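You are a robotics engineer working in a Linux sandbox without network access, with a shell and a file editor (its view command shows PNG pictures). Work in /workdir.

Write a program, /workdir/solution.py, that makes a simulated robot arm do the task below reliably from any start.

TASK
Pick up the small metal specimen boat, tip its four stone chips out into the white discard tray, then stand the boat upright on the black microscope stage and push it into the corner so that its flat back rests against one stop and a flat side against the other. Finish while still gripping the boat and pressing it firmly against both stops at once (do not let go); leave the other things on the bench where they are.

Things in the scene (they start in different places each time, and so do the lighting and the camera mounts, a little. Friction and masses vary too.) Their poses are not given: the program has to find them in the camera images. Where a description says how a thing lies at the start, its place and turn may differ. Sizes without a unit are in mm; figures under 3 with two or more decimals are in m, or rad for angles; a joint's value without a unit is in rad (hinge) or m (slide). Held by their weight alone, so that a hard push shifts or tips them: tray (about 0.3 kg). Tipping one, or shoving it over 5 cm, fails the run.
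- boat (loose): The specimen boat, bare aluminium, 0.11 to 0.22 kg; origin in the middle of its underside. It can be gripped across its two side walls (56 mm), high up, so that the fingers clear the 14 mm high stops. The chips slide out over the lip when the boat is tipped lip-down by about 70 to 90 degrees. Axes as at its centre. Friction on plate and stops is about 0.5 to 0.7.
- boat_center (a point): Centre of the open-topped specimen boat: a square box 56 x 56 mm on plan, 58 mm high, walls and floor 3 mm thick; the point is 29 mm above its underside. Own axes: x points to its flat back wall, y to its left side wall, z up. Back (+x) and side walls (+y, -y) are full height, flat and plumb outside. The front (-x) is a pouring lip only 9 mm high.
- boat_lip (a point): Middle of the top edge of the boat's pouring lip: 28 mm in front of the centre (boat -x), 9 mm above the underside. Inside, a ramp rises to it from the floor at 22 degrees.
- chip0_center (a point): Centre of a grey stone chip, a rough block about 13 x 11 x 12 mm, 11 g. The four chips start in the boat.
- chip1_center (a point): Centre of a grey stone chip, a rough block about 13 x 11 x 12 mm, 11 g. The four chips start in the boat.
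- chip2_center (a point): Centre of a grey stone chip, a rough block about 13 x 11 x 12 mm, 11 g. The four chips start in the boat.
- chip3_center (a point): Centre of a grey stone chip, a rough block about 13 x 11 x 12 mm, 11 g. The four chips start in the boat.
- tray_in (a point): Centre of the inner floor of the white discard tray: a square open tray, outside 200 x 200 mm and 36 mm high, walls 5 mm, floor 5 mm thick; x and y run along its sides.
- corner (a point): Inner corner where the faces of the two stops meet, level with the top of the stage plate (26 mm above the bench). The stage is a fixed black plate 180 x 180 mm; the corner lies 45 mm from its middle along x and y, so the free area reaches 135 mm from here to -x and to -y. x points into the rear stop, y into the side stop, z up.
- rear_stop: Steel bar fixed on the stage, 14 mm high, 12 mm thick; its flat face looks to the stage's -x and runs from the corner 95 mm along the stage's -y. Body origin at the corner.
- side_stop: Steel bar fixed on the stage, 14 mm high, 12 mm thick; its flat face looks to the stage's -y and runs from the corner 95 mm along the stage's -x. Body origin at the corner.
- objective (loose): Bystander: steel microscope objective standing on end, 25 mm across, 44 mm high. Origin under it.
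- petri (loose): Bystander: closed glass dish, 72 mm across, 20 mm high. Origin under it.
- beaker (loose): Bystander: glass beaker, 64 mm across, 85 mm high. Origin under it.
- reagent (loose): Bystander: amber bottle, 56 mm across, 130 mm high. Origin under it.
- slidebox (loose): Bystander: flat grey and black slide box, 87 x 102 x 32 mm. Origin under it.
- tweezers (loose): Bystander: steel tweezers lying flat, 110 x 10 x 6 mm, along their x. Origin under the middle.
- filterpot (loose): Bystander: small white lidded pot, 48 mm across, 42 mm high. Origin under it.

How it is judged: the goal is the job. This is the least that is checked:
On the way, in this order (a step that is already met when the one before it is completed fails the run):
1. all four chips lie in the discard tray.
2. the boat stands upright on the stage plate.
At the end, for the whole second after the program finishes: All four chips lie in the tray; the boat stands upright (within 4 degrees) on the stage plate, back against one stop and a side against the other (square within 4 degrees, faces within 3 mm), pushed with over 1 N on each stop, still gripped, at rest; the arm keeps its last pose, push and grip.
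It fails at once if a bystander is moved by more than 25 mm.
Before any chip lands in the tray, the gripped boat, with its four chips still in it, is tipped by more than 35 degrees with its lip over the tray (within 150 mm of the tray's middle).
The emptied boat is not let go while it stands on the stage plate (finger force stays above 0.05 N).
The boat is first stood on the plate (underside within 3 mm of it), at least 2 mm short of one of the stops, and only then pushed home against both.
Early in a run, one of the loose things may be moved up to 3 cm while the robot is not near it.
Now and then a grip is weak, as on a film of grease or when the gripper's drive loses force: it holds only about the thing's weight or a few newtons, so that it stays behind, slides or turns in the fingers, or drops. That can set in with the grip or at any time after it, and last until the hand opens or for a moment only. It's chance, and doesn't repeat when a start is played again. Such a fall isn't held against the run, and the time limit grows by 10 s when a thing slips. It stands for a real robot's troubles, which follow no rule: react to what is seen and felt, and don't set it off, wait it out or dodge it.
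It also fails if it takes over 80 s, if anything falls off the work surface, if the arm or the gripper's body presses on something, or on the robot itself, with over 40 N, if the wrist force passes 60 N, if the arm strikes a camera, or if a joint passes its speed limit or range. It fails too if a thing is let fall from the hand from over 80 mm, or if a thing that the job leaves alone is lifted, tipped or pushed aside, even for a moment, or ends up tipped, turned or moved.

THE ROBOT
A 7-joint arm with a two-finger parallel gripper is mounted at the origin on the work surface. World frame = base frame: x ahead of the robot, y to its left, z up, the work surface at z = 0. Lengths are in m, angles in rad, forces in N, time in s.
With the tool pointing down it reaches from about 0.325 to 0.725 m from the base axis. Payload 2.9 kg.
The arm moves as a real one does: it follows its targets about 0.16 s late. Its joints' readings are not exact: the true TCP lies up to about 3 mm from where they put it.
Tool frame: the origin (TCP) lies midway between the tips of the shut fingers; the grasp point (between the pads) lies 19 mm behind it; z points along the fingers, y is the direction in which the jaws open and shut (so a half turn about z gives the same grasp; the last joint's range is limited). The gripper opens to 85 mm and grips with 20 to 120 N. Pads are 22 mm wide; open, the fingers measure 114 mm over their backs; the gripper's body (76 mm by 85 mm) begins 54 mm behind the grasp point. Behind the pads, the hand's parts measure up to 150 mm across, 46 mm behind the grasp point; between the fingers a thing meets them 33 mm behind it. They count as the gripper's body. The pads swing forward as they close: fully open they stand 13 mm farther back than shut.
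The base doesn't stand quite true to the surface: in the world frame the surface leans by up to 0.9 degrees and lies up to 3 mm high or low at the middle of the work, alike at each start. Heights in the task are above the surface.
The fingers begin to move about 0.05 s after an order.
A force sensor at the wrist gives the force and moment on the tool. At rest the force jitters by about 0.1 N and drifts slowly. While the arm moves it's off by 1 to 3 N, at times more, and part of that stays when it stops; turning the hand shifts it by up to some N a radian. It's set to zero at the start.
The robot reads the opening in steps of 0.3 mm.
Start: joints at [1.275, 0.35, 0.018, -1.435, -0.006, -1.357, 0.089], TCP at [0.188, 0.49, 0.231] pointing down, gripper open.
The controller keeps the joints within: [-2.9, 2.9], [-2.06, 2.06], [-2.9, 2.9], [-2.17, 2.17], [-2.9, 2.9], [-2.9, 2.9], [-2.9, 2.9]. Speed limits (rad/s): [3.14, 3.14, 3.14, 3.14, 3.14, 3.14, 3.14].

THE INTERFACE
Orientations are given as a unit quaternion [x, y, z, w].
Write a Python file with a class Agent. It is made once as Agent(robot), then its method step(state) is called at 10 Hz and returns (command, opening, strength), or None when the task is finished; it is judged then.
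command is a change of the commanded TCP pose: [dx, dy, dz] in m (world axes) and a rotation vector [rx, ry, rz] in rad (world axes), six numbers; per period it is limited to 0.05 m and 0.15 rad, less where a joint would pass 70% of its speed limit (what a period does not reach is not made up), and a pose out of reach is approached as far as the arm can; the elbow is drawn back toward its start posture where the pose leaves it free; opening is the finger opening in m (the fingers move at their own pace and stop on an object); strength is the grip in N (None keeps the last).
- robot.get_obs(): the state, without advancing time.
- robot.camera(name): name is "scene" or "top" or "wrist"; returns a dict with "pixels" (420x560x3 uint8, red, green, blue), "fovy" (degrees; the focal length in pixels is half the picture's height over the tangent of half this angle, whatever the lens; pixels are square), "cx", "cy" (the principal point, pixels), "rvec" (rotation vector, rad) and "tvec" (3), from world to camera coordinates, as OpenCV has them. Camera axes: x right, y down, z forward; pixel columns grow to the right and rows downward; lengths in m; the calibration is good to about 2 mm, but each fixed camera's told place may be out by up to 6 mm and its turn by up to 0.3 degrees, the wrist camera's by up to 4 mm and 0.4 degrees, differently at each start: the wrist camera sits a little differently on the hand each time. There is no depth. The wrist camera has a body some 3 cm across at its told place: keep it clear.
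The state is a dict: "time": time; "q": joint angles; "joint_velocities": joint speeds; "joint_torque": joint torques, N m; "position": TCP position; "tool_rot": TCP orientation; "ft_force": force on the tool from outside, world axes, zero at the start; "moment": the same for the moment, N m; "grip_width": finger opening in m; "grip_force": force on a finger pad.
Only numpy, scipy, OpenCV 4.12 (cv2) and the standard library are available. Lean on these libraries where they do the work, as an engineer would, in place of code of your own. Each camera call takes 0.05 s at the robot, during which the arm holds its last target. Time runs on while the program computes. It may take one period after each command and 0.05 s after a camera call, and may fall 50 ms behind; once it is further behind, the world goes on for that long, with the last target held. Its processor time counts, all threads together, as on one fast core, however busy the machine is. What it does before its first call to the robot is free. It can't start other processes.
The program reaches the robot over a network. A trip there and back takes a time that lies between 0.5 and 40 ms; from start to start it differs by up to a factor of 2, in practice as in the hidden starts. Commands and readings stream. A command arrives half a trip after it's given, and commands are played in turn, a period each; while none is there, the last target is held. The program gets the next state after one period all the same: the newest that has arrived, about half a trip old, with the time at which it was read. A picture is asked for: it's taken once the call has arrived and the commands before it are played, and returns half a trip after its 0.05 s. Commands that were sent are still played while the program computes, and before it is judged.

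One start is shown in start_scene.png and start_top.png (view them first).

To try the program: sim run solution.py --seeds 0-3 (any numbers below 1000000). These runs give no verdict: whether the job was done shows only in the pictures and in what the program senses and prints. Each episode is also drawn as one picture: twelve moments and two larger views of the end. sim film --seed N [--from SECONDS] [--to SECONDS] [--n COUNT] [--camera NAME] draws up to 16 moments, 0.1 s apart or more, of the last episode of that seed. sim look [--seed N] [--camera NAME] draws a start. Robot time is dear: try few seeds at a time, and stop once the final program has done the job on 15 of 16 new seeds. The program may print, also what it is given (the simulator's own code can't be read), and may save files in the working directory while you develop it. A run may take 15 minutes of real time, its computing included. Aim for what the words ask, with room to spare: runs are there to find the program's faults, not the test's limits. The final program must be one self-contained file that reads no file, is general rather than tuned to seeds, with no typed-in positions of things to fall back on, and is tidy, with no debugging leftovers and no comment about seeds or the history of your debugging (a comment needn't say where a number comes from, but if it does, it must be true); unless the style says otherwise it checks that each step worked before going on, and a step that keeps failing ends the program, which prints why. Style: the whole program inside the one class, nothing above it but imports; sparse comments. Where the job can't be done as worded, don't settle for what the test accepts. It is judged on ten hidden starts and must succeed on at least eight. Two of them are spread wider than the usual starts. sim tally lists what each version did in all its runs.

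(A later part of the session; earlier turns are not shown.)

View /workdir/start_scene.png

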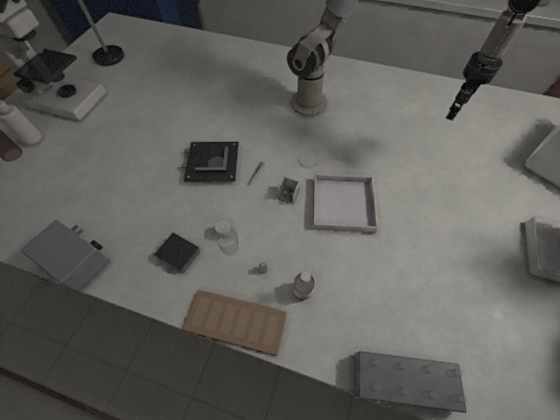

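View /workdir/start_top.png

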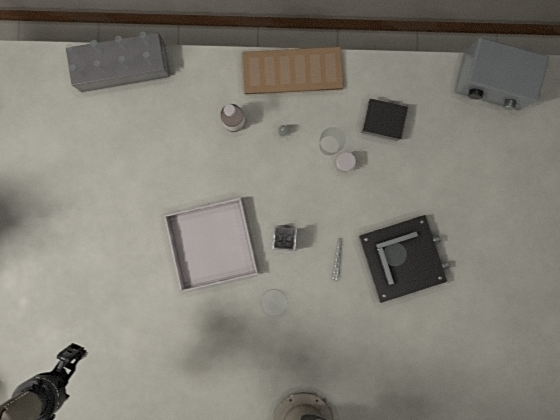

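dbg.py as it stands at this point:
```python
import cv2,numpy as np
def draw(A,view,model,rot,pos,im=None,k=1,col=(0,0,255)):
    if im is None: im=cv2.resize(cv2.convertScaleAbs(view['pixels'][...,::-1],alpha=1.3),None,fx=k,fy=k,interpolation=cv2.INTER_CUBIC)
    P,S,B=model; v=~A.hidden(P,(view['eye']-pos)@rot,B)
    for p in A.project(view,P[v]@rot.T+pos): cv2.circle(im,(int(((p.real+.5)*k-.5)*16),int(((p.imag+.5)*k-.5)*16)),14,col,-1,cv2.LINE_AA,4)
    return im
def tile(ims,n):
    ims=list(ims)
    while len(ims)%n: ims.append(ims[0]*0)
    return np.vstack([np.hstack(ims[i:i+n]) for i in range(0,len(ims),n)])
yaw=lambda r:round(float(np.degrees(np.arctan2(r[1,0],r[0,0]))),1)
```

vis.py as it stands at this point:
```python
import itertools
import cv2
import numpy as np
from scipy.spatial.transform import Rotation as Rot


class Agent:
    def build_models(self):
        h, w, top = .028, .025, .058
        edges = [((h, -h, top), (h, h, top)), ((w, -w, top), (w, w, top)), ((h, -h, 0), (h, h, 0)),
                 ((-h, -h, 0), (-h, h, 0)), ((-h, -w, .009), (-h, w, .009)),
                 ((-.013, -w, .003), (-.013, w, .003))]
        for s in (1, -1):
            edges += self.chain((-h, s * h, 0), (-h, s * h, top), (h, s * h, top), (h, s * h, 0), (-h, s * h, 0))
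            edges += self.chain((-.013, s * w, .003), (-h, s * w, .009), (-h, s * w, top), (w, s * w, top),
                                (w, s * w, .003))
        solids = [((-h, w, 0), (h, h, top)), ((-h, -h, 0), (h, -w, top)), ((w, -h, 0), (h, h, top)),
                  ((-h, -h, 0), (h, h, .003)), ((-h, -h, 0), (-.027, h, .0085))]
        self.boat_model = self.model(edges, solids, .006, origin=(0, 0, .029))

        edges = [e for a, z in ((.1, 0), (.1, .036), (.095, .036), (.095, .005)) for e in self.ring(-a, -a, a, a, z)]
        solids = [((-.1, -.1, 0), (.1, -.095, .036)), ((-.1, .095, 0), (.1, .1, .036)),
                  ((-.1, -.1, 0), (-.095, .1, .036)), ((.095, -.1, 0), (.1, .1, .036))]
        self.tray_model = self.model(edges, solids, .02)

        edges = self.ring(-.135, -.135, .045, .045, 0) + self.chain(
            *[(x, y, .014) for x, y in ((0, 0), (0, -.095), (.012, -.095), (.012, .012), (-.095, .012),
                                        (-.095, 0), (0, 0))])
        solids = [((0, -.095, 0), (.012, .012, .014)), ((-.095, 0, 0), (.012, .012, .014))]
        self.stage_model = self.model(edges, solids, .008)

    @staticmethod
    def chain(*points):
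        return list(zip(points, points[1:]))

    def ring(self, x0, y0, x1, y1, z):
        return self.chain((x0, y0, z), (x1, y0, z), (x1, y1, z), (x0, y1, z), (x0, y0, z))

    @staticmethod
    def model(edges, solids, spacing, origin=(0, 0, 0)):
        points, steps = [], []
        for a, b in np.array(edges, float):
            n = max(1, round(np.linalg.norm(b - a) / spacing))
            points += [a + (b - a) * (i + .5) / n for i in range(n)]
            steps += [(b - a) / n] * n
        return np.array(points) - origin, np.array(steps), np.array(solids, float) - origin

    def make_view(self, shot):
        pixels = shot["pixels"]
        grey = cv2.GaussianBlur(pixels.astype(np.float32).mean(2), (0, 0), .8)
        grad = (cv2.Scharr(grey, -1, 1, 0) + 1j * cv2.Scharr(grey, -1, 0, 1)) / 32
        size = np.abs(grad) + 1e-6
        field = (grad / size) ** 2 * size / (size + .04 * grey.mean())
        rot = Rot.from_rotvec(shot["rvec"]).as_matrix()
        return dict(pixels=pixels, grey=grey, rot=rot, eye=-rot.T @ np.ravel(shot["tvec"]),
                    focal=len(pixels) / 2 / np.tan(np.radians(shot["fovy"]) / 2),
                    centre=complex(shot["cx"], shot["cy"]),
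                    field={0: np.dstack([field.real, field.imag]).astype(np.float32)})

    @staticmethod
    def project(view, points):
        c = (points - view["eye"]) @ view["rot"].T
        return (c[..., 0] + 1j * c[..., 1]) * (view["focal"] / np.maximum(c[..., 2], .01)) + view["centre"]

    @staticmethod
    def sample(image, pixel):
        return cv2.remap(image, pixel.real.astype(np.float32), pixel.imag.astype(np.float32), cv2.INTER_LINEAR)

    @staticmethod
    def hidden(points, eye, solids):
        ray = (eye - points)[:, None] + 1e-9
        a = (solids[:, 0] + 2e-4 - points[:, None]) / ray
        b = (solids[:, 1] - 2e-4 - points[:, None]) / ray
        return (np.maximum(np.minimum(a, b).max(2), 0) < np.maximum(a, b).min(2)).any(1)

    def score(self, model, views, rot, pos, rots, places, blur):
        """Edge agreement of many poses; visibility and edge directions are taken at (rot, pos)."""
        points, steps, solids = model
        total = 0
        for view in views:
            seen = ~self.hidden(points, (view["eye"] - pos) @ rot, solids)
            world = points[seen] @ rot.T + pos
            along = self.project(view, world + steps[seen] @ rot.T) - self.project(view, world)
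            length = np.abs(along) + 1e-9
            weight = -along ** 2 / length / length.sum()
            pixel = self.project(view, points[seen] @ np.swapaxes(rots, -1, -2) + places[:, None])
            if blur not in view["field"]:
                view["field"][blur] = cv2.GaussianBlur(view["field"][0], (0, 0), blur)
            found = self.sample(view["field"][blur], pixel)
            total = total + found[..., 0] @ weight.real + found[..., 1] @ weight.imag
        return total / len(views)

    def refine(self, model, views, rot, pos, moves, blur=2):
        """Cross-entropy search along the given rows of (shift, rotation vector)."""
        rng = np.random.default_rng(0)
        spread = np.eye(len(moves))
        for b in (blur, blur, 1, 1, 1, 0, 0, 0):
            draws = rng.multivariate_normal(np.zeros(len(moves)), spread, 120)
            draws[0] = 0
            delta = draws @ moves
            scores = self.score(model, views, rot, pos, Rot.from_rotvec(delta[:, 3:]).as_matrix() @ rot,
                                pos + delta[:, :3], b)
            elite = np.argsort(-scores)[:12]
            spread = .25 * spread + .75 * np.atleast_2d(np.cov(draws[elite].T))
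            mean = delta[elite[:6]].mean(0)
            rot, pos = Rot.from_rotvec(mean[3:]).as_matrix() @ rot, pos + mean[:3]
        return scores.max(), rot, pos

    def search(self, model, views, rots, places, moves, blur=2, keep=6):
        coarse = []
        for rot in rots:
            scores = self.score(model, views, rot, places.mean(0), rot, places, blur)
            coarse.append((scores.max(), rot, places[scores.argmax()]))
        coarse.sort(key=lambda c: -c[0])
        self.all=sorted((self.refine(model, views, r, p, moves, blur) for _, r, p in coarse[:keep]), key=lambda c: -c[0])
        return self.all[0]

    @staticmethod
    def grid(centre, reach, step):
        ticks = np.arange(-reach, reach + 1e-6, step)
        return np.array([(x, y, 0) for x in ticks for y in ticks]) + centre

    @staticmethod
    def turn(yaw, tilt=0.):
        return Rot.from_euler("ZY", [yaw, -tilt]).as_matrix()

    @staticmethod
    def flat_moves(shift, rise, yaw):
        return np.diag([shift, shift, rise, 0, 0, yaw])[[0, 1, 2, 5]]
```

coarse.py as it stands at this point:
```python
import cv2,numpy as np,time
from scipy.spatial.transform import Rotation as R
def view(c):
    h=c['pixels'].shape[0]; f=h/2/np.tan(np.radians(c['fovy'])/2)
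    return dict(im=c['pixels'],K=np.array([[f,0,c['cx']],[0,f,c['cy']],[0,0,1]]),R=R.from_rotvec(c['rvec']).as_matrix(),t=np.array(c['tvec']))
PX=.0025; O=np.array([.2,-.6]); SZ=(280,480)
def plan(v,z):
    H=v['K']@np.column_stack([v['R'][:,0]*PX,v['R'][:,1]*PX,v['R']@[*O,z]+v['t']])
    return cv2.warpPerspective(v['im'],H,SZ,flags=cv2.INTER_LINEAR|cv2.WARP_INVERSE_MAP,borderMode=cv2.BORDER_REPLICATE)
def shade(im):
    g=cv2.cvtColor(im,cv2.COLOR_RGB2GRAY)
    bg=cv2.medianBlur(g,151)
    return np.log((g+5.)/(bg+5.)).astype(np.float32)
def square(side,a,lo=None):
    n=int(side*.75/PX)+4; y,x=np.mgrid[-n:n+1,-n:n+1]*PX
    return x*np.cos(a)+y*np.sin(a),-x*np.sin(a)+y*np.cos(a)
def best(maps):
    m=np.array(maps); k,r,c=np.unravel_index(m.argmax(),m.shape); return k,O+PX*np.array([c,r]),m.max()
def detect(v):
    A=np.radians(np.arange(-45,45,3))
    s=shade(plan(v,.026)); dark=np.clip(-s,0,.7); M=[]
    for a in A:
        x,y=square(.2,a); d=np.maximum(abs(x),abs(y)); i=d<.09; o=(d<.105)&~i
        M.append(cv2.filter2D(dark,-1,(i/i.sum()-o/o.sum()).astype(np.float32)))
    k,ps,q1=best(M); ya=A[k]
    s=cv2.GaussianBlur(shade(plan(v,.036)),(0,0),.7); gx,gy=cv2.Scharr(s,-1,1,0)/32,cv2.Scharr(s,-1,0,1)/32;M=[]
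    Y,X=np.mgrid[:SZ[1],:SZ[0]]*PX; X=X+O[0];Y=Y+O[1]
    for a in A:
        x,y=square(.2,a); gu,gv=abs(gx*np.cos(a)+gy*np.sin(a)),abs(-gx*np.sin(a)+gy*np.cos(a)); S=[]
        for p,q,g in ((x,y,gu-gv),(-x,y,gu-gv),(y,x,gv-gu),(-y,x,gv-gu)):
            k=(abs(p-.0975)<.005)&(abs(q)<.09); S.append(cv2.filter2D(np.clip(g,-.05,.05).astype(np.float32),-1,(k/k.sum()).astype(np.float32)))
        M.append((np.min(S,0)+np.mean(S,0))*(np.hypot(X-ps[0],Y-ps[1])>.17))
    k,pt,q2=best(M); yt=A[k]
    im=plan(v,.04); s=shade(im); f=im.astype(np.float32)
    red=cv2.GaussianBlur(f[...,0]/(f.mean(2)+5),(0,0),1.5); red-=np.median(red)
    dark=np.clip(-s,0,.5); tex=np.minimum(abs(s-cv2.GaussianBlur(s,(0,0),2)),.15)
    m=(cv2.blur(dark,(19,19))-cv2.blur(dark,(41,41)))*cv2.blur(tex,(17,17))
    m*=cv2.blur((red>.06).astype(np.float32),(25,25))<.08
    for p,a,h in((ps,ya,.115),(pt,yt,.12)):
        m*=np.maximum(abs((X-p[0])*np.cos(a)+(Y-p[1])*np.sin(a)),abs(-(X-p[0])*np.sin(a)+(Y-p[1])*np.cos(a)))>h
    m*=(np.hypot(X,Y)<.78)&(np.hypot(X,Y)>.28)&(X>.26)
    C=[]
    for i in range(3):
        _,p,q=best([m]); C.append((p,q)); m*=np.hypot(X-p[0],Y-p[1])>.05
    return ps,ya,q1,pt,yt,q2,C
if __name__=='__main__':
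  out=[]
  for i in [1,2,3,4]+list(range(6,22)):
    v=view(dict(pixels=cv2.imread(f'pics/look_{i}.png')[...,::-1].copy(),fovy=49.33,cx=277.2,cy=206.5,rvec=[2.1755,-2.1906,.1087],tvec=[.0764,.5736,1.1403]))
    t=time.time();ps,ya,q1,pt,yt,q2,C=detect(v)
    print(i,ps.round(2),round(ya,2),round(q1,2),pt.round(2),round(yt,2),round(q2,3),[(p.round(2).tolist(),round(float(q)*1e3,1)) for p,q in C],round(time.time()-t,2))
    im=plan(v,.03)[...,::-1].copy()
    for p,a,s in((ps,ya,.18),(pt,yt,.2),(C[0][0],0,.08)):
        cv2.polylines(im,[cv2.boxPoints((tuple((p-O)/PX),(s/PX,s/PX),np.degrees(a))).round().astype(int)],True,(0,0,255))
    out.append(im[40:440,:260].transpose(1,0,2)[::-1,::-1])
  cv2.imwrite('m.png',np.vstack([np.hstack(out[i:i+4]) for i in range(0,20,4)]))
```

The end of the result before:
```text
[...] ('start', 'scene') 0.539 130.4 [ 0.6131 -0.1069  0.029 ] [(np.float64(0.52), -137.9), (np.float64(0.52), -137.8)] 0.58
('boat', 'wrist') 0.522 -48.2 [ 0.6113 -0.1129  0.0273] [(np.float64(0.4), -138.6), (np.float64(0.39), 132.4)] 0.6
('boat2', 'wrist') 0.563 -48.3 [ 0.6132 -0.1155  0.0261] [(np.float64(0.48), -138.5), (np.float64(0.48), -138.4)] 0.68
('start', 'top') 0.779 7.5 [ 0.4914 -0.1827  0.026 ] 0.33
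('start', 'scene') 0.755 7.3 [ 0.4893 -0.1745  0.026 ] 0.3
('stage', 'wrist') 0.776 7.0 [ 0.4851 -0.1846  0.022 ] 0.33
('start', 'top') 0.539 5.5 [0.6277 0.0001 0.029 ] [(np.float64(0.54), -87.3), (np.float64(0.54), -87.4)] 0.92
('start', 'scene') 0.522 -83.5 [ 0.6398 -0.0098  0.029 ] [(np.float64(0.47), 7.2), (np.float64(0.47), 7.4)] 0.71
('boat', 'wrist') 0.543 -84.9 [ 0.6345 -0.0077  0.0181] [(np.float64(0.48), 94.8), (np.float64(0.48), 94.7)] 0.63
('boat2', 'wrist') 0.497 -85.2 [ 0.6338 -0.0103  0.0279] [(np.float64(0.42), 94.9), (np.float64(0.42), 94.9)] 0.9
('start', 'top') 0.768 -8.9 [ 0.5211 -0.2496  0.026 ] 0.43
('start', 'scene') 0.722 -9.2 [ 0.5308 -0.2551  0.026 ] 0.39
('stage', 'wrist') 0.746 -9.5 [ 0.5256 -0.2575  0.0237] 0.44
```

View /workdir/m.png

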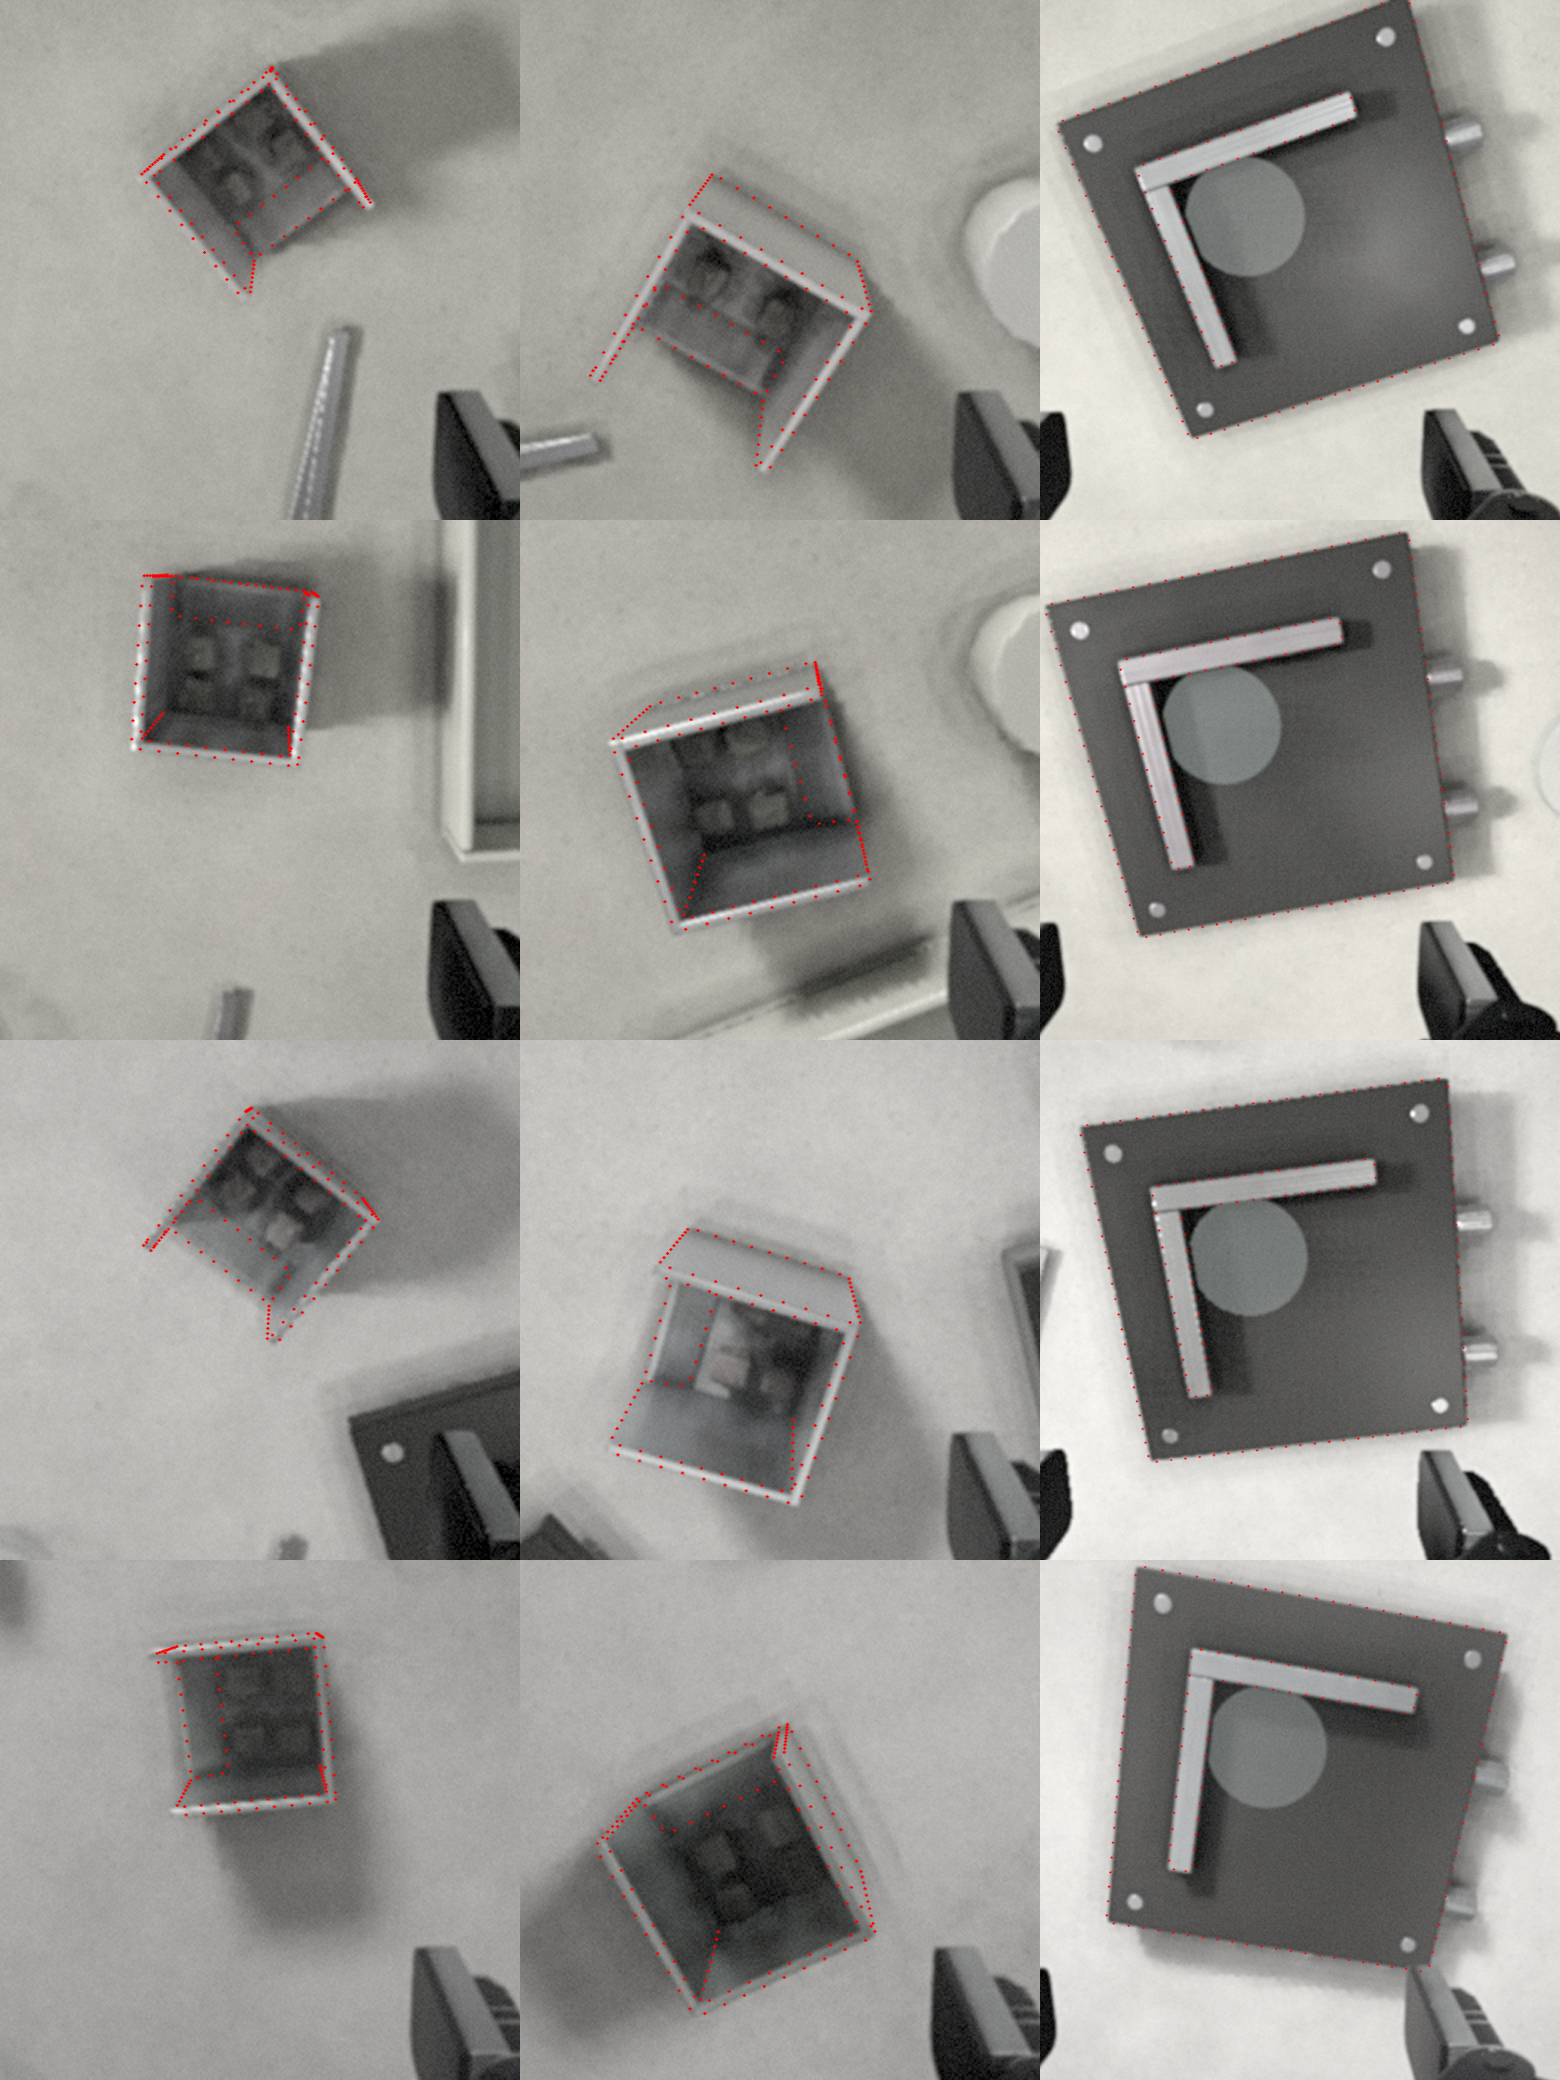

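```bash
cd /workdir; cat > t2.py <<'E'
from vis import *; from dbg import *; import pickle,glob,time
import vis,re
np.set_printoptions(precision=4,suppress=True,linewidth=170)
src=open('vis.py').read()
for tau,ramp,sg in [('.04','.013','.8'),('.02','.011','.8'),('.01','.011','.8'),('.02','.011','.5')]:
  ns={};exec(src.replace('.04 * grey',tau+' * grey').replace('-.013','-'+ramp).replace('(0, 0), .8','(0, 0), '+sg),ns);A=ns['Agent']();A.build_models();o=[]
  for f,y in zip(sorted(glob.glob('d/p_*')),(31.7,163.8,-48.2,-85)):
    log,pics,(ps,pt,pb)=pickle.load(open(f,'rb')); V={(t,n):A.make_view(c) for t,n,c,s in pics}
    for key in [('boat','wrist'),('boat2','wrist')]:
        S=[A.search(A.boat_model,[V[key]],[A.turn(np.radians(y+90*k))],A.grid([*pb,.028],.02,.002),A.flat_moves(.0015,.001,.02))[0] for k in range(4)]
        o.append('%.2f/%.2f'%(S[0],S[0]-max(S[1:])))
  print(tau,ramp,sg,*o)
A=Agent();A.build_models();out=[]
for i in [1,2,3,4]+list(range(6,22)):
    v=A.make_view(dict(pixels=cv2.imread(f'pics/look_{i}.png')[...,::-1].copy(),fovy=49.33,cx=277.2,cy=206.5,rvec=[2.1755,-2.1906,.1087],tvec=[.0764,.5736,1.1403]))
    t=time.time()
    G=A.grid([0,0,0],.8,.01);rr=np.hypot(*G.T[:2]);G=G[(rr>.33)&(rr<.82)&(G[:,0]>.2)]
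    s,r,p=A.search(A.tray_model,[v],[A.turn(a) for a in np.radians(np.arange(-45,45,6))],G,A.flat_moves(.005,0,.04))
    print(i,round(s,2),yaw(r),p,len(G),round(time.time()-t,2))
    out.append(draw(A,v,A.tray_model,r,p)[100:360,70:520])
cv2.imwrite('m.png',tile(out,4))
E
export OMP_NUM_THREADS=1; python3 t2.py
```

View /workdir/m.png

```text
.04 .013 .8 0.55/0.05 0.53/0.11 0.56/0.02 0.53/0.08 0.52/0.14 0.56/0.09 0.53/0.07 0.50/0.08
.02 .011 .8 0.65/0.09 0.67/0.17 0.65/-0.01 0.62/0.07 0.63/0.15 0.69/0.12 0.61/0.07 0.60/0.09
.01 .011 .8 0.71/0.10 0.76/0.20 0.71/-0.02 0.68/0.08 0.71/0.20 0.77/0.14 0.69/0.08 0.69/0.09
.02 .011 .5 0.66/0.09 0.67/0.17 0.68/0.03 0.62/0.07 0.62/0.14 0.70/0.13 0.63/0.07 0.61/0.11
1 0.55 5.0 [0.4254 0.3915 0.    ] 6860 6.22
2 0.5 17.5 [0.5742 0.3529 0.    ] 6860 2.27
3 0.61 8.3 [0.4155 0.2622 0.    ] 6860 2.79
4 0.56 -8.8 [ 0.5903 -0.3054  0.    ] 6860 2.17
6 0.59 -14.1 [ 0.5819 -0.2968  0.    ] 6860 4.5
7 0.57 -15.2 [ 0.6165 -0.3552  0.    ] 6860 4.94
8 0.59 -1.5 [0.624  0.3117 0.    ] 6860 2.44
9 0.58 -17.3 [0.4291 0.3705 0.    ] 6860 3.19
10 0.64 -9.0 [0.5922 0.3209 0.    ] 6860 2.39
11 0.6 17.7 [ 0.5325 -0.3876  0.    ] 6860 3.92
12 0.59 13.4 [ 0.5424 -0.3005  0.    ] 6860 2.37
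13 0.56 -0.6 [ 0.5935 -0.3871  0.    ] 6860 4.1
14 0.64 12.1 [ 0.5571 -0.1877  0.    ] 6860 2.26
15 0.56 1.6 [0.5677 0.2073 0.    ] 6860 3.39
16 0.61 -3.6 [0.448 0.274 0.   ] 6860 1.94
17 0.54 14.6 [0.5286 0.42   0.    ] 6860 1.87
18 0.6 -2.8 [0.6062 0.2343 0.    ] 6860 1.89
19 0.57 -3.8 [ 0.4923 -0.3809  0.    ] 6860 2.09
20 0.6 -19.4 [ 0.5905 -0.3552  0.    ] 6860 2.14
21 0.53 -1.8 [0.5283 0.2636 0.    ] 6860 3.28
```

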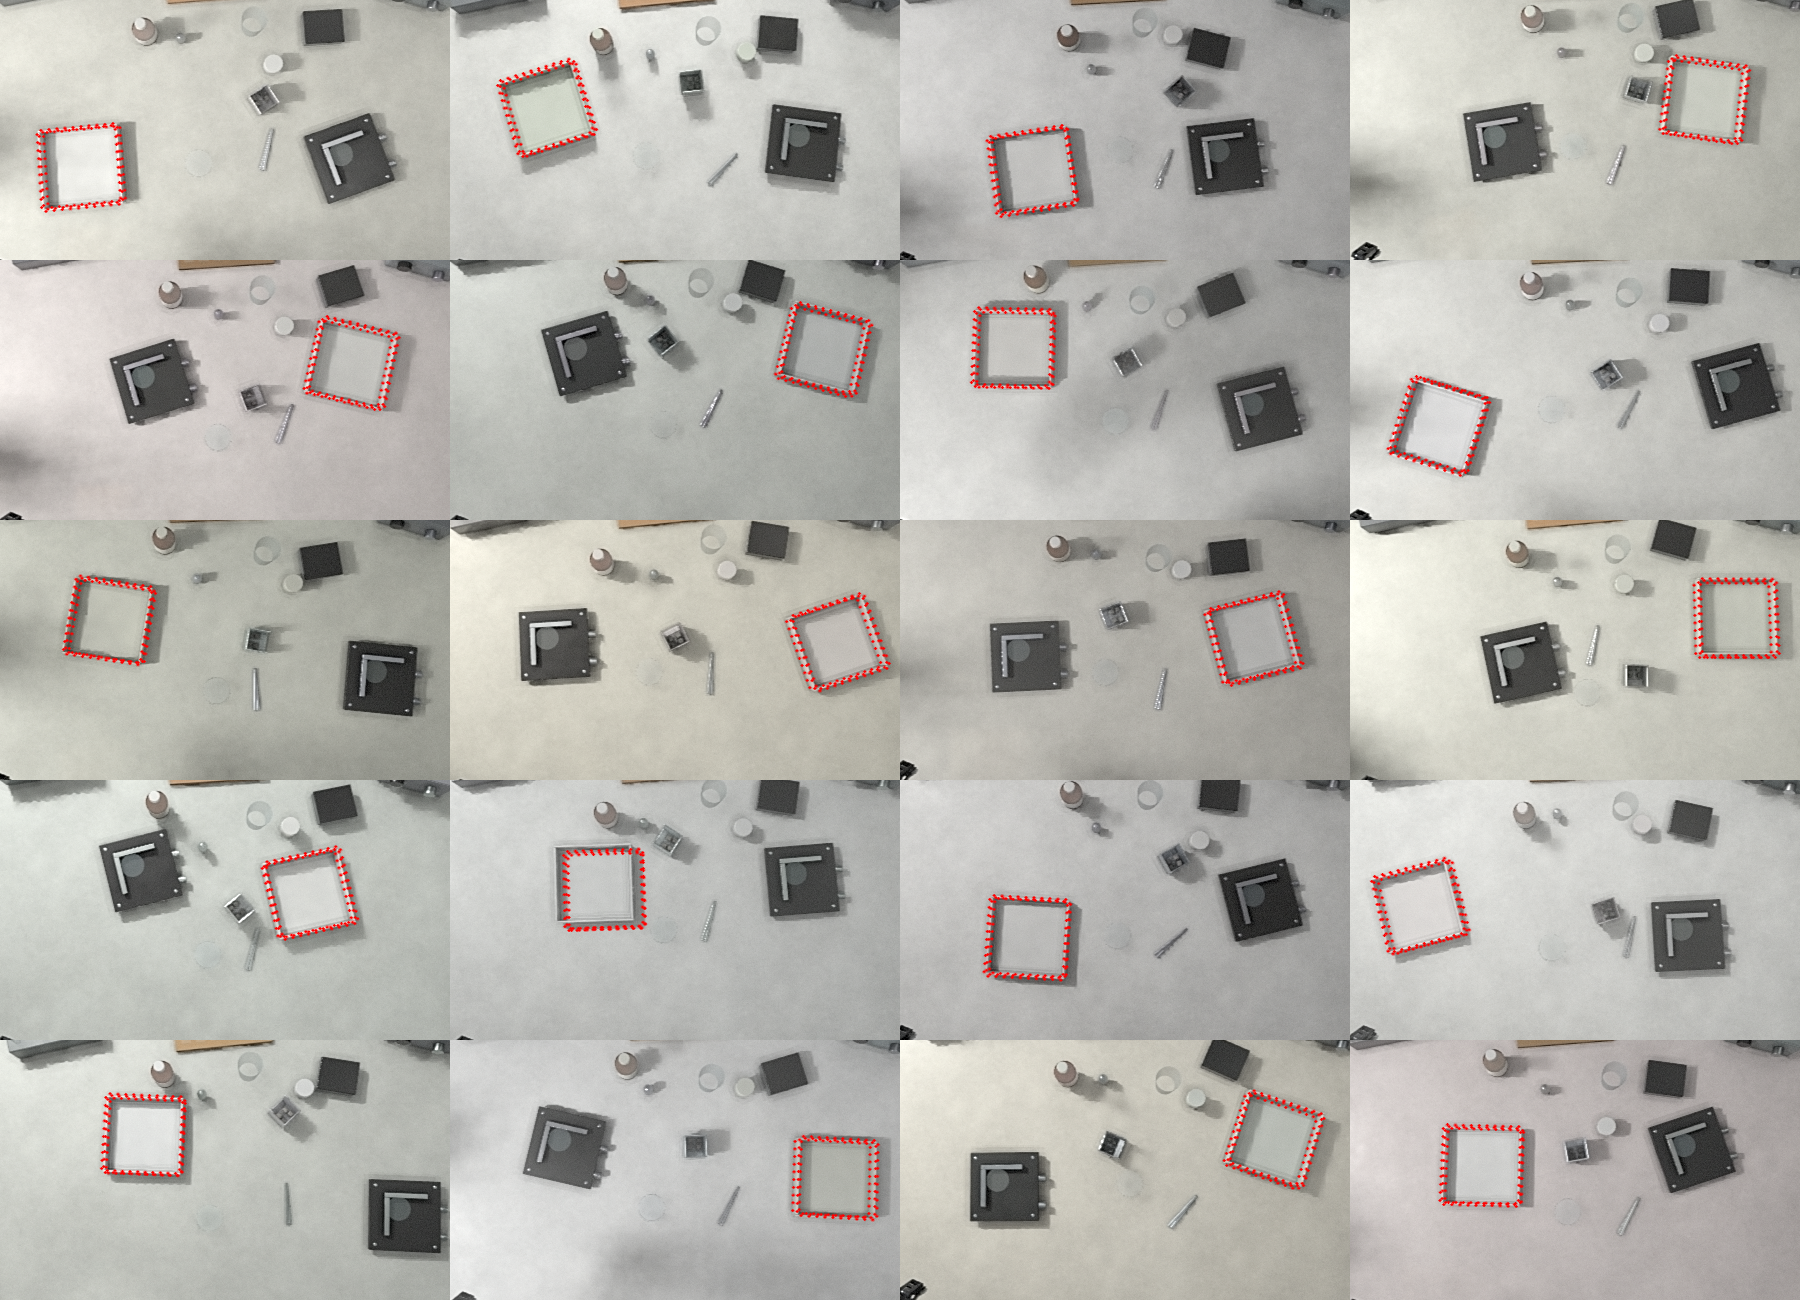

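```bash
cd /workdir; cat > solution.py <<'E'
import cv2
import numpy as np
from scipy.spatial.transform import Rotation as Rot


class Agent:
    """Empties the specimen boat into the tray and seats it in the corner of the stage.

    The hand frame has its origin at the TCP, x towards the wrist camera and z up the hand.
    A hand pose is (TCP, yaw, tilt); a positive tilt raises the camera side.
    The boat is held with its back wall on the camera side, so a positive tilt pours.
    """

    class Failure(Exception):
        pass

    class Slip(Exception):
        pass

    HALF, HALF_HEIGHT = .028, .029
    PLATE = .026
    GRIP_HEIGHT = .022
    CARRY_HEIGHT = .062
    OPEN, STRENGTH = .072, 100.
    YAW_RANGE = 2.7
    PRESS = 7.
    FLIP = np.diag([1., -1., -1.])

    def __init__(self, robot):
        self.robot = robot
        self.build_models()
        self.opening = self.OPEN
        self.held = None
        self.script = self.run()

    def step(self, state):
        self.state = state
        try:
            command = next(self.script, None)
        except self.Failure as why:
            print(f"Stopped at {state['time']:.1f} s: {why}")
            return None
        return None if command is None else (command, self.opening, self.STRENGTH)

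    # The job

    def run(self):
        rot, self.pos = self.hand_pose()
        self.yaw, self.tilt = self.heading(rot), 0.
        wrist = self.look("wrist")
        self.mount = dict(rot=wrist["rot"] @ rot, eye=(wrist["eye"] - self.pos) @ rot)
        guesses = self.survey()
        rot, pos = yield from self.inspect(guesses[0])
        yield from self.pick(rot, pos)
        yield from self.pour()
        yield from self.seat()
        print("done")

    def inspect(self, guess):
        bearing = self.bearing(guess)
        votes = np.zeros(4)
        yaws = np.radians(np.arange(0, 360, 6))
        yield from self.move(np.r_[guess[:2], .15] + self.turn(bearing) @ [-.005, .04, 0], bearing, speed=.4)
        yield from self.wait(3)
        view = self.look("wrist")
        _, rot, pos = self.search(self.boat_model, [view], [self.turn(a) for a in yaws],
                                  self.grid([*guess[:2], self.HALF_HEIGHT], .048, .004), self.flat_moves(.002, .001, .04))
        base = self.heading(rot)
        for _ in range(4):
            fits = [self.search(self.boat_model, [view], [self.turn(base + k * np.pi / 2)],
                                self.grid([*pos[:2], self.HALF_HEIGHT], .012, .002), self.flat_moves(.001, .0015, .02))
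                    for k in range(4)]
            votes += [f[0] for f in fits]
            score, rot, pos = fits[votes.argmax()]
            yaw = self.grasp_yaw(self.heading(rot), pos)
            print("votes", votes.round(2), pos.round(4), round(np.degrees(self.heading(rot)), 1))
            if _ and abs(yaw - self.yaw) < .3:
                return rot, pos
            yield from self.move(np.r_[pos[:2], .13] + self.turn(yaw) @ [0, .025, 0], yaw)
            yield from self.move(np.r_[pos[:2], .09] + self.turn(yaw) @ [0, .015, 0], yaw)
            yield from self.settle()
            view = self.look("wrist")
        raise self.Failure("cannot tell which way the boat faces")

    def grasp_yaw(self, heading, pos):
        bearing = self.bearing(pos)
        offset = self.wrap(heading - bearing)
        return bearing + (offset if abs(offset) < self.YAW_RANGE else self.wrap(offset + np.pi))

    def pick(self, rot, pos):
        yaw = self.grasp_yaw(self.heading(rot), pos)
        target = pos + [0, 0, self.GRIP_HEIGHT - self.HALF_HEIGHT]
        yield from self.move(target + [0, 0, .05], yaw)
        yield from self.settle()
        yield from self.move(target, speed=.08)
        yield from self.settle()
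        self.opening = 0.
        yield from self.wait(8)
        self.held = self.turn(yaw).T @ rot, np.array([0, 0, self.HALF_HEIGHT - self.GRIP_HEIGHT])
        self.watch()
        yield from self.move(target + [0, 0, self.CARRY_HEIGHT], speed=.1)
        self.watch()

    def watch(self):
        view = {**self.look("wrist"), **self.mount}
        score, rot, pos = self.refine(self.boat_model, [view], *self.held, np.diag([.002, .001, .002, 0, .02, 0]))
        self.held = rot, pos
        print("held %.1f %.2f" % (self.state["time"], score), Rot.from_matrix(rot).as_rotvec(degrees=True).round(1), (pos * 1e3).round(1))

    def pour(self):
        rot, centre = self.tray
        yaw = self.bearing(centre) + np.interp(np.linalg.norm(centre[:2]), [.45, .72], np.radians([85, 52]))

        def over_tray(tilt):
            lip = self.turn(yaw, tilt) @ [-self.HALF, 0, .009 - self.GRIP_HEIGHT]
            height = np.interp(tilt, np.radians([0, 30, 60, 95]), [.071, .055, .055, .072])
            return np.r_[centre[:2], height] - lip

        yield from self.carry(over_tray(0.), yaw)
        self.watch()
        for tilt in np.radians([30, 60, 80, 95]):
            yield from self.move(over_tray(tilt), yaw, tilt)
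            self.watch()
        yield from self.wait(8)
        self.watch()
        yield from self.move(over_tray(.8) + [0, 0, .01], yaw, .8)
        yield from self.move(over_tray(0.), yaw, 0.)
        self.watch()

    def seat(self):
        rot, corner = self.stage
        offset = self.turn(0) @ [-self.HALF - .02, -self.HALF - .02, self.CARRY_HEIGHT - self.PLATE + self.GRIP_HEIGHT]
        yield from self.carry(corner + rot @ offset, self.heading(rot))
        yield from self.settle()
        self.look("top")
        view = self.look("wrist")
        score, rot, corner = self.search(self.stage_model, [view], [rot], self.grid(corner, .02, .002),
                                         self.flat_moves(.0015, .002, .01))
        print("stage", score, corner - self.stage[1], np.degrees(self.heading(rot) - self.heading(self.stage[0])))
        self.watch()
        yield from self.move(corner + rot @ [-self.HALF - .011, -self.HALF - .011, self.GRIP_HEIGHT + .008], self.heading(rot))
        yield from self.settle()
        zero = yield from self.mean_force(3)
        for axis, wanted in ((2, [0, 0, -2.5]), (1, [0, 3, -2.5]), (0, [4, 3, -2.5])):
            wanted = np.array(wanted)
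            for _ in range(60):
                push = (zero - self.state["ft_force"]) @ rot
                if push[axis] / wanted[axis] > 1:
                    break
                shift = np.clip(4e-5 * (wanted - push), -4e-4, 4e-4) * (wanted != 0)
                shift[axis] = np.sign(wanted[axis]) * 5e-4
                yield from self.send(self.pos + rot @ shift)
            yield from self.wait(4)
            self.watch()
        for _ in range(25):
            push = (zero - self.state["ft_force"]) @ rot
            yield from self.send(self.pos + rot @ np.clip(4e-5 * ([self.PRESS, self.PRESS, -2.5] - push), -4e-4, 4e-4))
        yield from self.wait(10)
        self.watch()

    # Motion

    def hand_pose(self):
        return Rot.from_quat(self.state["tool_rot"]).as_matrix() @ self.FLIP, np.array(self.state["position"])

    def send(self, pos, yaw=None, tilt=None):
        yaw, tilt = self.yaw if yaw is None else yaw, self.tilt if tilt is None else tilt
        spin = Rot.from_matrix(self.turn(yaw, tilt) @ self.turn(self.yaw, self.tilt).T).as_rotvec()
        command = np.r_[pos - self.pos, spin]
        self.pos, self.yaw, self.tilt = np.array(pos), yaw, tilt
        yield command

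    def wait(self, periods):
        for _ in range(periods):
            yield from self.send(self.pos)

    def mean_force(self, periods):
        total = np.zeros(3)
        for _ in range(periods):
            yield from self.wait(1)
            total += self.state["ft_force"]
        return total / periods

    def move(self, pos, yaw=None, tilt=None, speed=.25, via=None):
        start = np.r_[self.pos, self.yaw, self.tilt]
        end = np.r_[pos, self.yaw if yaw is None else yaw, self.tilt if tilt is None else tilt]
        middle = (start + end) / 2
        if via is not None:
            middle[:3] = via
        length = np.linalg.norm(middle[:3] - start[:3]) + np.linalg.norm(end[:3] - middle[:3])
        seconds = max(length / speed, abs(end[3] - start[3]) / .85, abs(end[4] - start[4]) / .6)
        periods = int(10 * seconds) + 3
        for u in (1 - np.cos(np.pi * np.arange(1, periods + 1) / periods)) / 2:
            pose = (1 - u) ** 2 * start + 2 * u * (1 - u) * middle + u ** 2 * end
            yield from self.send(pose[:3], *pose[3:])

    def carry(self, pos, yaw):
        middle = (self.pos + pos) / 2
        middle[:2] *= min(1, .5 / np.linalg.norm(middle[:2]))
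        yield from self.move(pos, yaw, 0., via=middle)

    def settle(self):
        """Waits for the arm, then makes up what it did not reach."""
        yield from self.wait(4)
        for _ in range(3):
            rot, pos = self.hand_pose()
            shift, spin = self.pos - pos, Rot.from_matrix(self.turn(self.yaw, self.tilt) @ rot.T).as_rotvec()
            print("settle", (shift * 1e3).round(1), np.degrees(spin).round(2))
            if np.linalg.norm(shift) < .0015 and np.linalg.norm(spin) < .008:
                return
            yield np.r_[shift, spin]
            yield from self.wait(4)

    # Seeing

    def survey(self):
        """Finds the stage and the tray from above and returns likely places of the boat."""
        top = self.look("top")
        bench = self.grid([0, 0, 0], .8, .01)
        reach = np.linalg.norm(bench, axis=1)
        bench = bench[(reach > .3) & (reach < .8) & (bench[:, 0] > .2)]
        grey = top["grey"]
        shade = np.log((grey + 5) / (cv2.medianBlur(grey.astype(np.uint8), 151) + 5.)).astype(np.float32)
        pixels = self.project(top, bench[:, None] + [0, 0, .03])

        darkest = bench[self.sample(cv2.blur(np.clip(shade, -.7, 0), (61, 61)), pixels).argmin()]
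        fits = []
        for rot in map(self.turn, np.radians(np.arange(-180, 180, 5))):
            places = self.grid(darkest + rot @ [.045, .045, self.PLATE], .036, .006)
            scores = self.score(self.stage_model, [top], rot, places.mean(0), rot, places, 2)
            fits.append((scores.max(), rot, places[scores.argmax()]))
        score, *self.stage = self.refine_best(self.stage_model, [top], fits, self.flat_moves(.003, 0, .03))
        if score < .4:
            raise self.Failure("cannot find the stage")

        middle = self.stage[1] - self.stage[0] @ [.045, .045, self.PLATE]
        self.find_tray(top, bench[np.linalg.norm(bench - middle, axis=1) > .19], np.radians(np.arange(-45, 45, 6)))

        dark = np.clip(-shade, 0, .5)
        detail = np.minimum(np.abs(shade - cv2.GaussianBlur(shade, (0, 0), 2)), .15)
        colour = cv2.GaussianBlur(top["pixels"].astype(np.float32), (0, 0), 1.5)
        red = colour[..., 0] / (colour.mean(2) + 5)
        amber = cv2.blur((red > np.median(red) + .06).astype(np.float32), (25, 25)) > .08
        blob = (cv2.blur(dark, (19, 19)) - cv2.blur(dark, (41, 41))) * cv2.blur(detail, (17, 17)) * ~amber
        blob = self.sample(blob, pixels).ravel()
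        for rot, centre in ((self.stage[0], middle), self.tray):
            blob *= np.abs((bench - centre) @ rot).max(1) > .115
        guesses = []
        for _ in range(3):
            guesses.append(bench[blob.argmax()])
            blob *= np.linalg.norm(bench - guesses[-1], axis=1) > .06
        return guesses

    def find_tray(self, top, places, yaws):
        score, rot, pos = self.search(self.tray_model, [top], map(self.turn, yaws), places, self.flat_moves(.005, 0, .04))
        if score < .3:
            raise self.Failure("cannot find the tray")
        # The tray's shadow has the same outline; only the tray has a bright rim.
        rim = self.model(self.ring(-.0975, -.0975, .0975, .0975, .036), [], .008, origin=0)[0] @ rot.T
        ridge = np.clip(top["grey"] - cv2.GaussianBlur(top["grey"], (0, 0), 2), -15, 15)
        places = self.grid(pos, .036, .002)
        self.tray = rot, places[self.sample(ridge, self.project(top, rim + places[:, None])).mean(1).argmax()]

    def look(self, name):
        return self.make_view(self.robot.camera(name))

E
python3 - <<'E'
s=open('/workdir/vis.py').read().split('class Agent:\n')[1]
s=s.replace('.04 * grey','.02 * grey').replace('-.013','-.011').replace('(0, 0), .8','(0, 0), .6')
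a=s.index('        coarse.sort');b=s.index('    @staticmethod\n    def grid')
s=s[:a]+'''        return self.refine_best(model, views, coarse, moves, blur, keep)

    def refine_best(self, model, views, fits, moves, blur=2, keep=6):
        fits = sorted(fits, key=lambda f: -f[0])[:keep]
        return max((self.refine(model, views, rot, pos, moves, blur) for _, rot, pos in fits), key=lambda f: f[0])

'''+s[b:]
s+='''
    @staticmethod
    def heading(rot):
        return np.arctan2(-rot[0, 1], rot[1, 1])

    @staticmethod
    def bearing(pos):
        return np.arctan2(pos[1], pos[0])

    @staticmethod
    def wrap(angle):
        return (angle + np.pi) % (2 * np.pi) - np.pi
'''
open('/workdir/solution.py','a').write(s)
E
cat > wrap.txt <<'E'

import pickle, traceback
Base = Agent
class Agent(Base):
    def __init__(s, robot):
        s.L=[]; s.P=[]; super().__init__(robot)
    def look(s,name):
        c=s.robot.camera(name); s.P.append(dict(name=name,shot=c,t=s.state['time'],held=s.held,hand=s.hand_pose())); return s.make_view(c)
    def step(s,st):
        try: c=super().step(st)
        except Exception: print(traceback.format_exc()); c=None
        s.L.append(dict(st,cp=s.pos.copy(),yaw=s.yaw,tilt=s.tilt,op=s.opening))
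        if c is None or st['time']>78 and len(s.L)%10==0:
            k='%d_%d'%tuple(abs(s.stage[1][:2]*1e3)); print('log',k)
            pickle.dump(dict(L=s.L,P=s.P,stage=s.stage,tray=s.tray,mount=s.mount),open('d/r_%s.pkl'%k,'wb'))
        return c
E
cat > t3.py <<'E'
from solution import *; from dbg import *; import time
A=Agent(None);out=[]
for i in [1,2,3,4]+list(range(6,22)):
    v=A.make_view(dict(pixels=cv2.imread(f'pics/look_{i}.png')[...,::-1].copy(),fovy=49.33,cx=277.2,cy=206.5,rvec=[2.1755,-2.1906,.1087],tvec=[.0764,.5736,1.1403]))
    A.look=lambda n:v;t=time.process_time();g=A.survey();print(i,round(time.process_time()-t,1),end='; ')
    im=draw(A,v,A.tray_model,*A.tray);draw(A,v,A.stage_model,*A.stage,im);draw(A,v,A.boat_model,np.eye(3),g[0]+[0,0,.029],im)
    out.append(im[100:360,70:520])
cv2.imwrite('m.png',tile(out,4))
E
export OMP_NUM_THREADS=1; python3 t3.py; cat solution.py wrap.txt > dev.py; sim run dev.py --seeds 0
```

View /workdir/m.png

```text
1 2.8; 2 3.0; 3 2.8; 4 3.1; 6 3.0; 7 2.6; 8 2.8; 9 2.8; 10 2.1; 11 2.2; 12 2.8; 13 2.4; 14 3.0; 15 3.2; 16 3.5; 17 2.4; 18 3.0; 19 2.5; 20 3.0; 21 2.9; seed 0: ran (40.28 s, 0.77 s of it while the program computed)
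  peaks (forces smoothed over 0.04 s; joint_speed as a share of its limit): {'wrist_N': 10.28, 'joint_speed': 0.31}
  printed:
    votes [0.62 0.46 0.44 0.48] [ 0.5847 -0.068   0.0265] 32.6
    settle [  5.4 -11.7  -5.2] [-0.    0.04 -0.25]
    settle [1.7 4.4 1.1] [ 0.1  -0.16  0.45]
    settle [-1.2 -3.4  1.2] [-0.1  -0.03 -0.3 ]
    votes [1.2  0.86 0.89 0.93] [ 0.5855 -0.0701  0.0265] 32.1
    settle [-0.  -0.9 -1.8] [-0.    0.14 -0.09]
    settle [-0.4  0.   0.1] [ 0.    0.02 -0.  ]
    settle [-0.5  0.1 -0. ] [0.01 0.03 0.01]
    held 9.9 0.46 [-0.  -0.3  0. ] [ 0.6 -1.4  8.5]
    held 10.9 0.45 [-0.  -0.4  0. ] [ 0.9 -1.8  9.3]
    held 13.2 0.57 [0. 2. 0.] [-0.1 -1.3  4.7]
    held 14.4 0.59 [0.  1.7 0. ] [ 0.6 -1.6  6.6]
    held 15.6 0.60 [0.  1.5 0. ] [-0.1 -1.3  5.5]
    held 16.4 0.50 [0.  1.5 0. ] [-0.2 -1.2  4.8]
    held 17.2 0.57 [0.  1.7 0. ] [-0.2 -1.5  5.9]
    held 18.1 0.53 [0.  1.7 0. ] [-0.4 -1.4  5.6]
    held 21.4 0.57 [0. 2. 0.] [-0.1 -1.   5.1]
    settle [-0.4 -0.2  1.7] [-0.06 -0.15  0.  ]
    settle [-0.1  0.4 -1.5] [0.06 0.13 0.01]
    settle [ 0.2 -0.  -0.1] [0.01 0.03 0.01]
    stage 0.6836891314032514 [-0.00321659 -0.00356142 -0.00104861] -0.48745223355009837
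    held 26.0 0.54 [0. 2. 0.] [-0.1 -1.3  5.3]
    settle [ 0.2  0.1 -0.5] [0.03 0.05 0.  ]
    held 28.8 0.60 [0.  1.9 0. ] [ 0.3 -1.5  6.3]
    held 32.1 0.62 [0.  2.1 0. ] [ 0.  -1.5  5.8]
    held 35.3 0.59 [0.  1.7 0. ] [ 0.3 -1.5  6.2]
    held 38.9 0.59 [0.  1.8 0. ] [ 0.3 -1.6  6.2]
    done
    log 469_227
seed 0 drawn, picture: /workdir/pics/film_6_0.png
1 run
```

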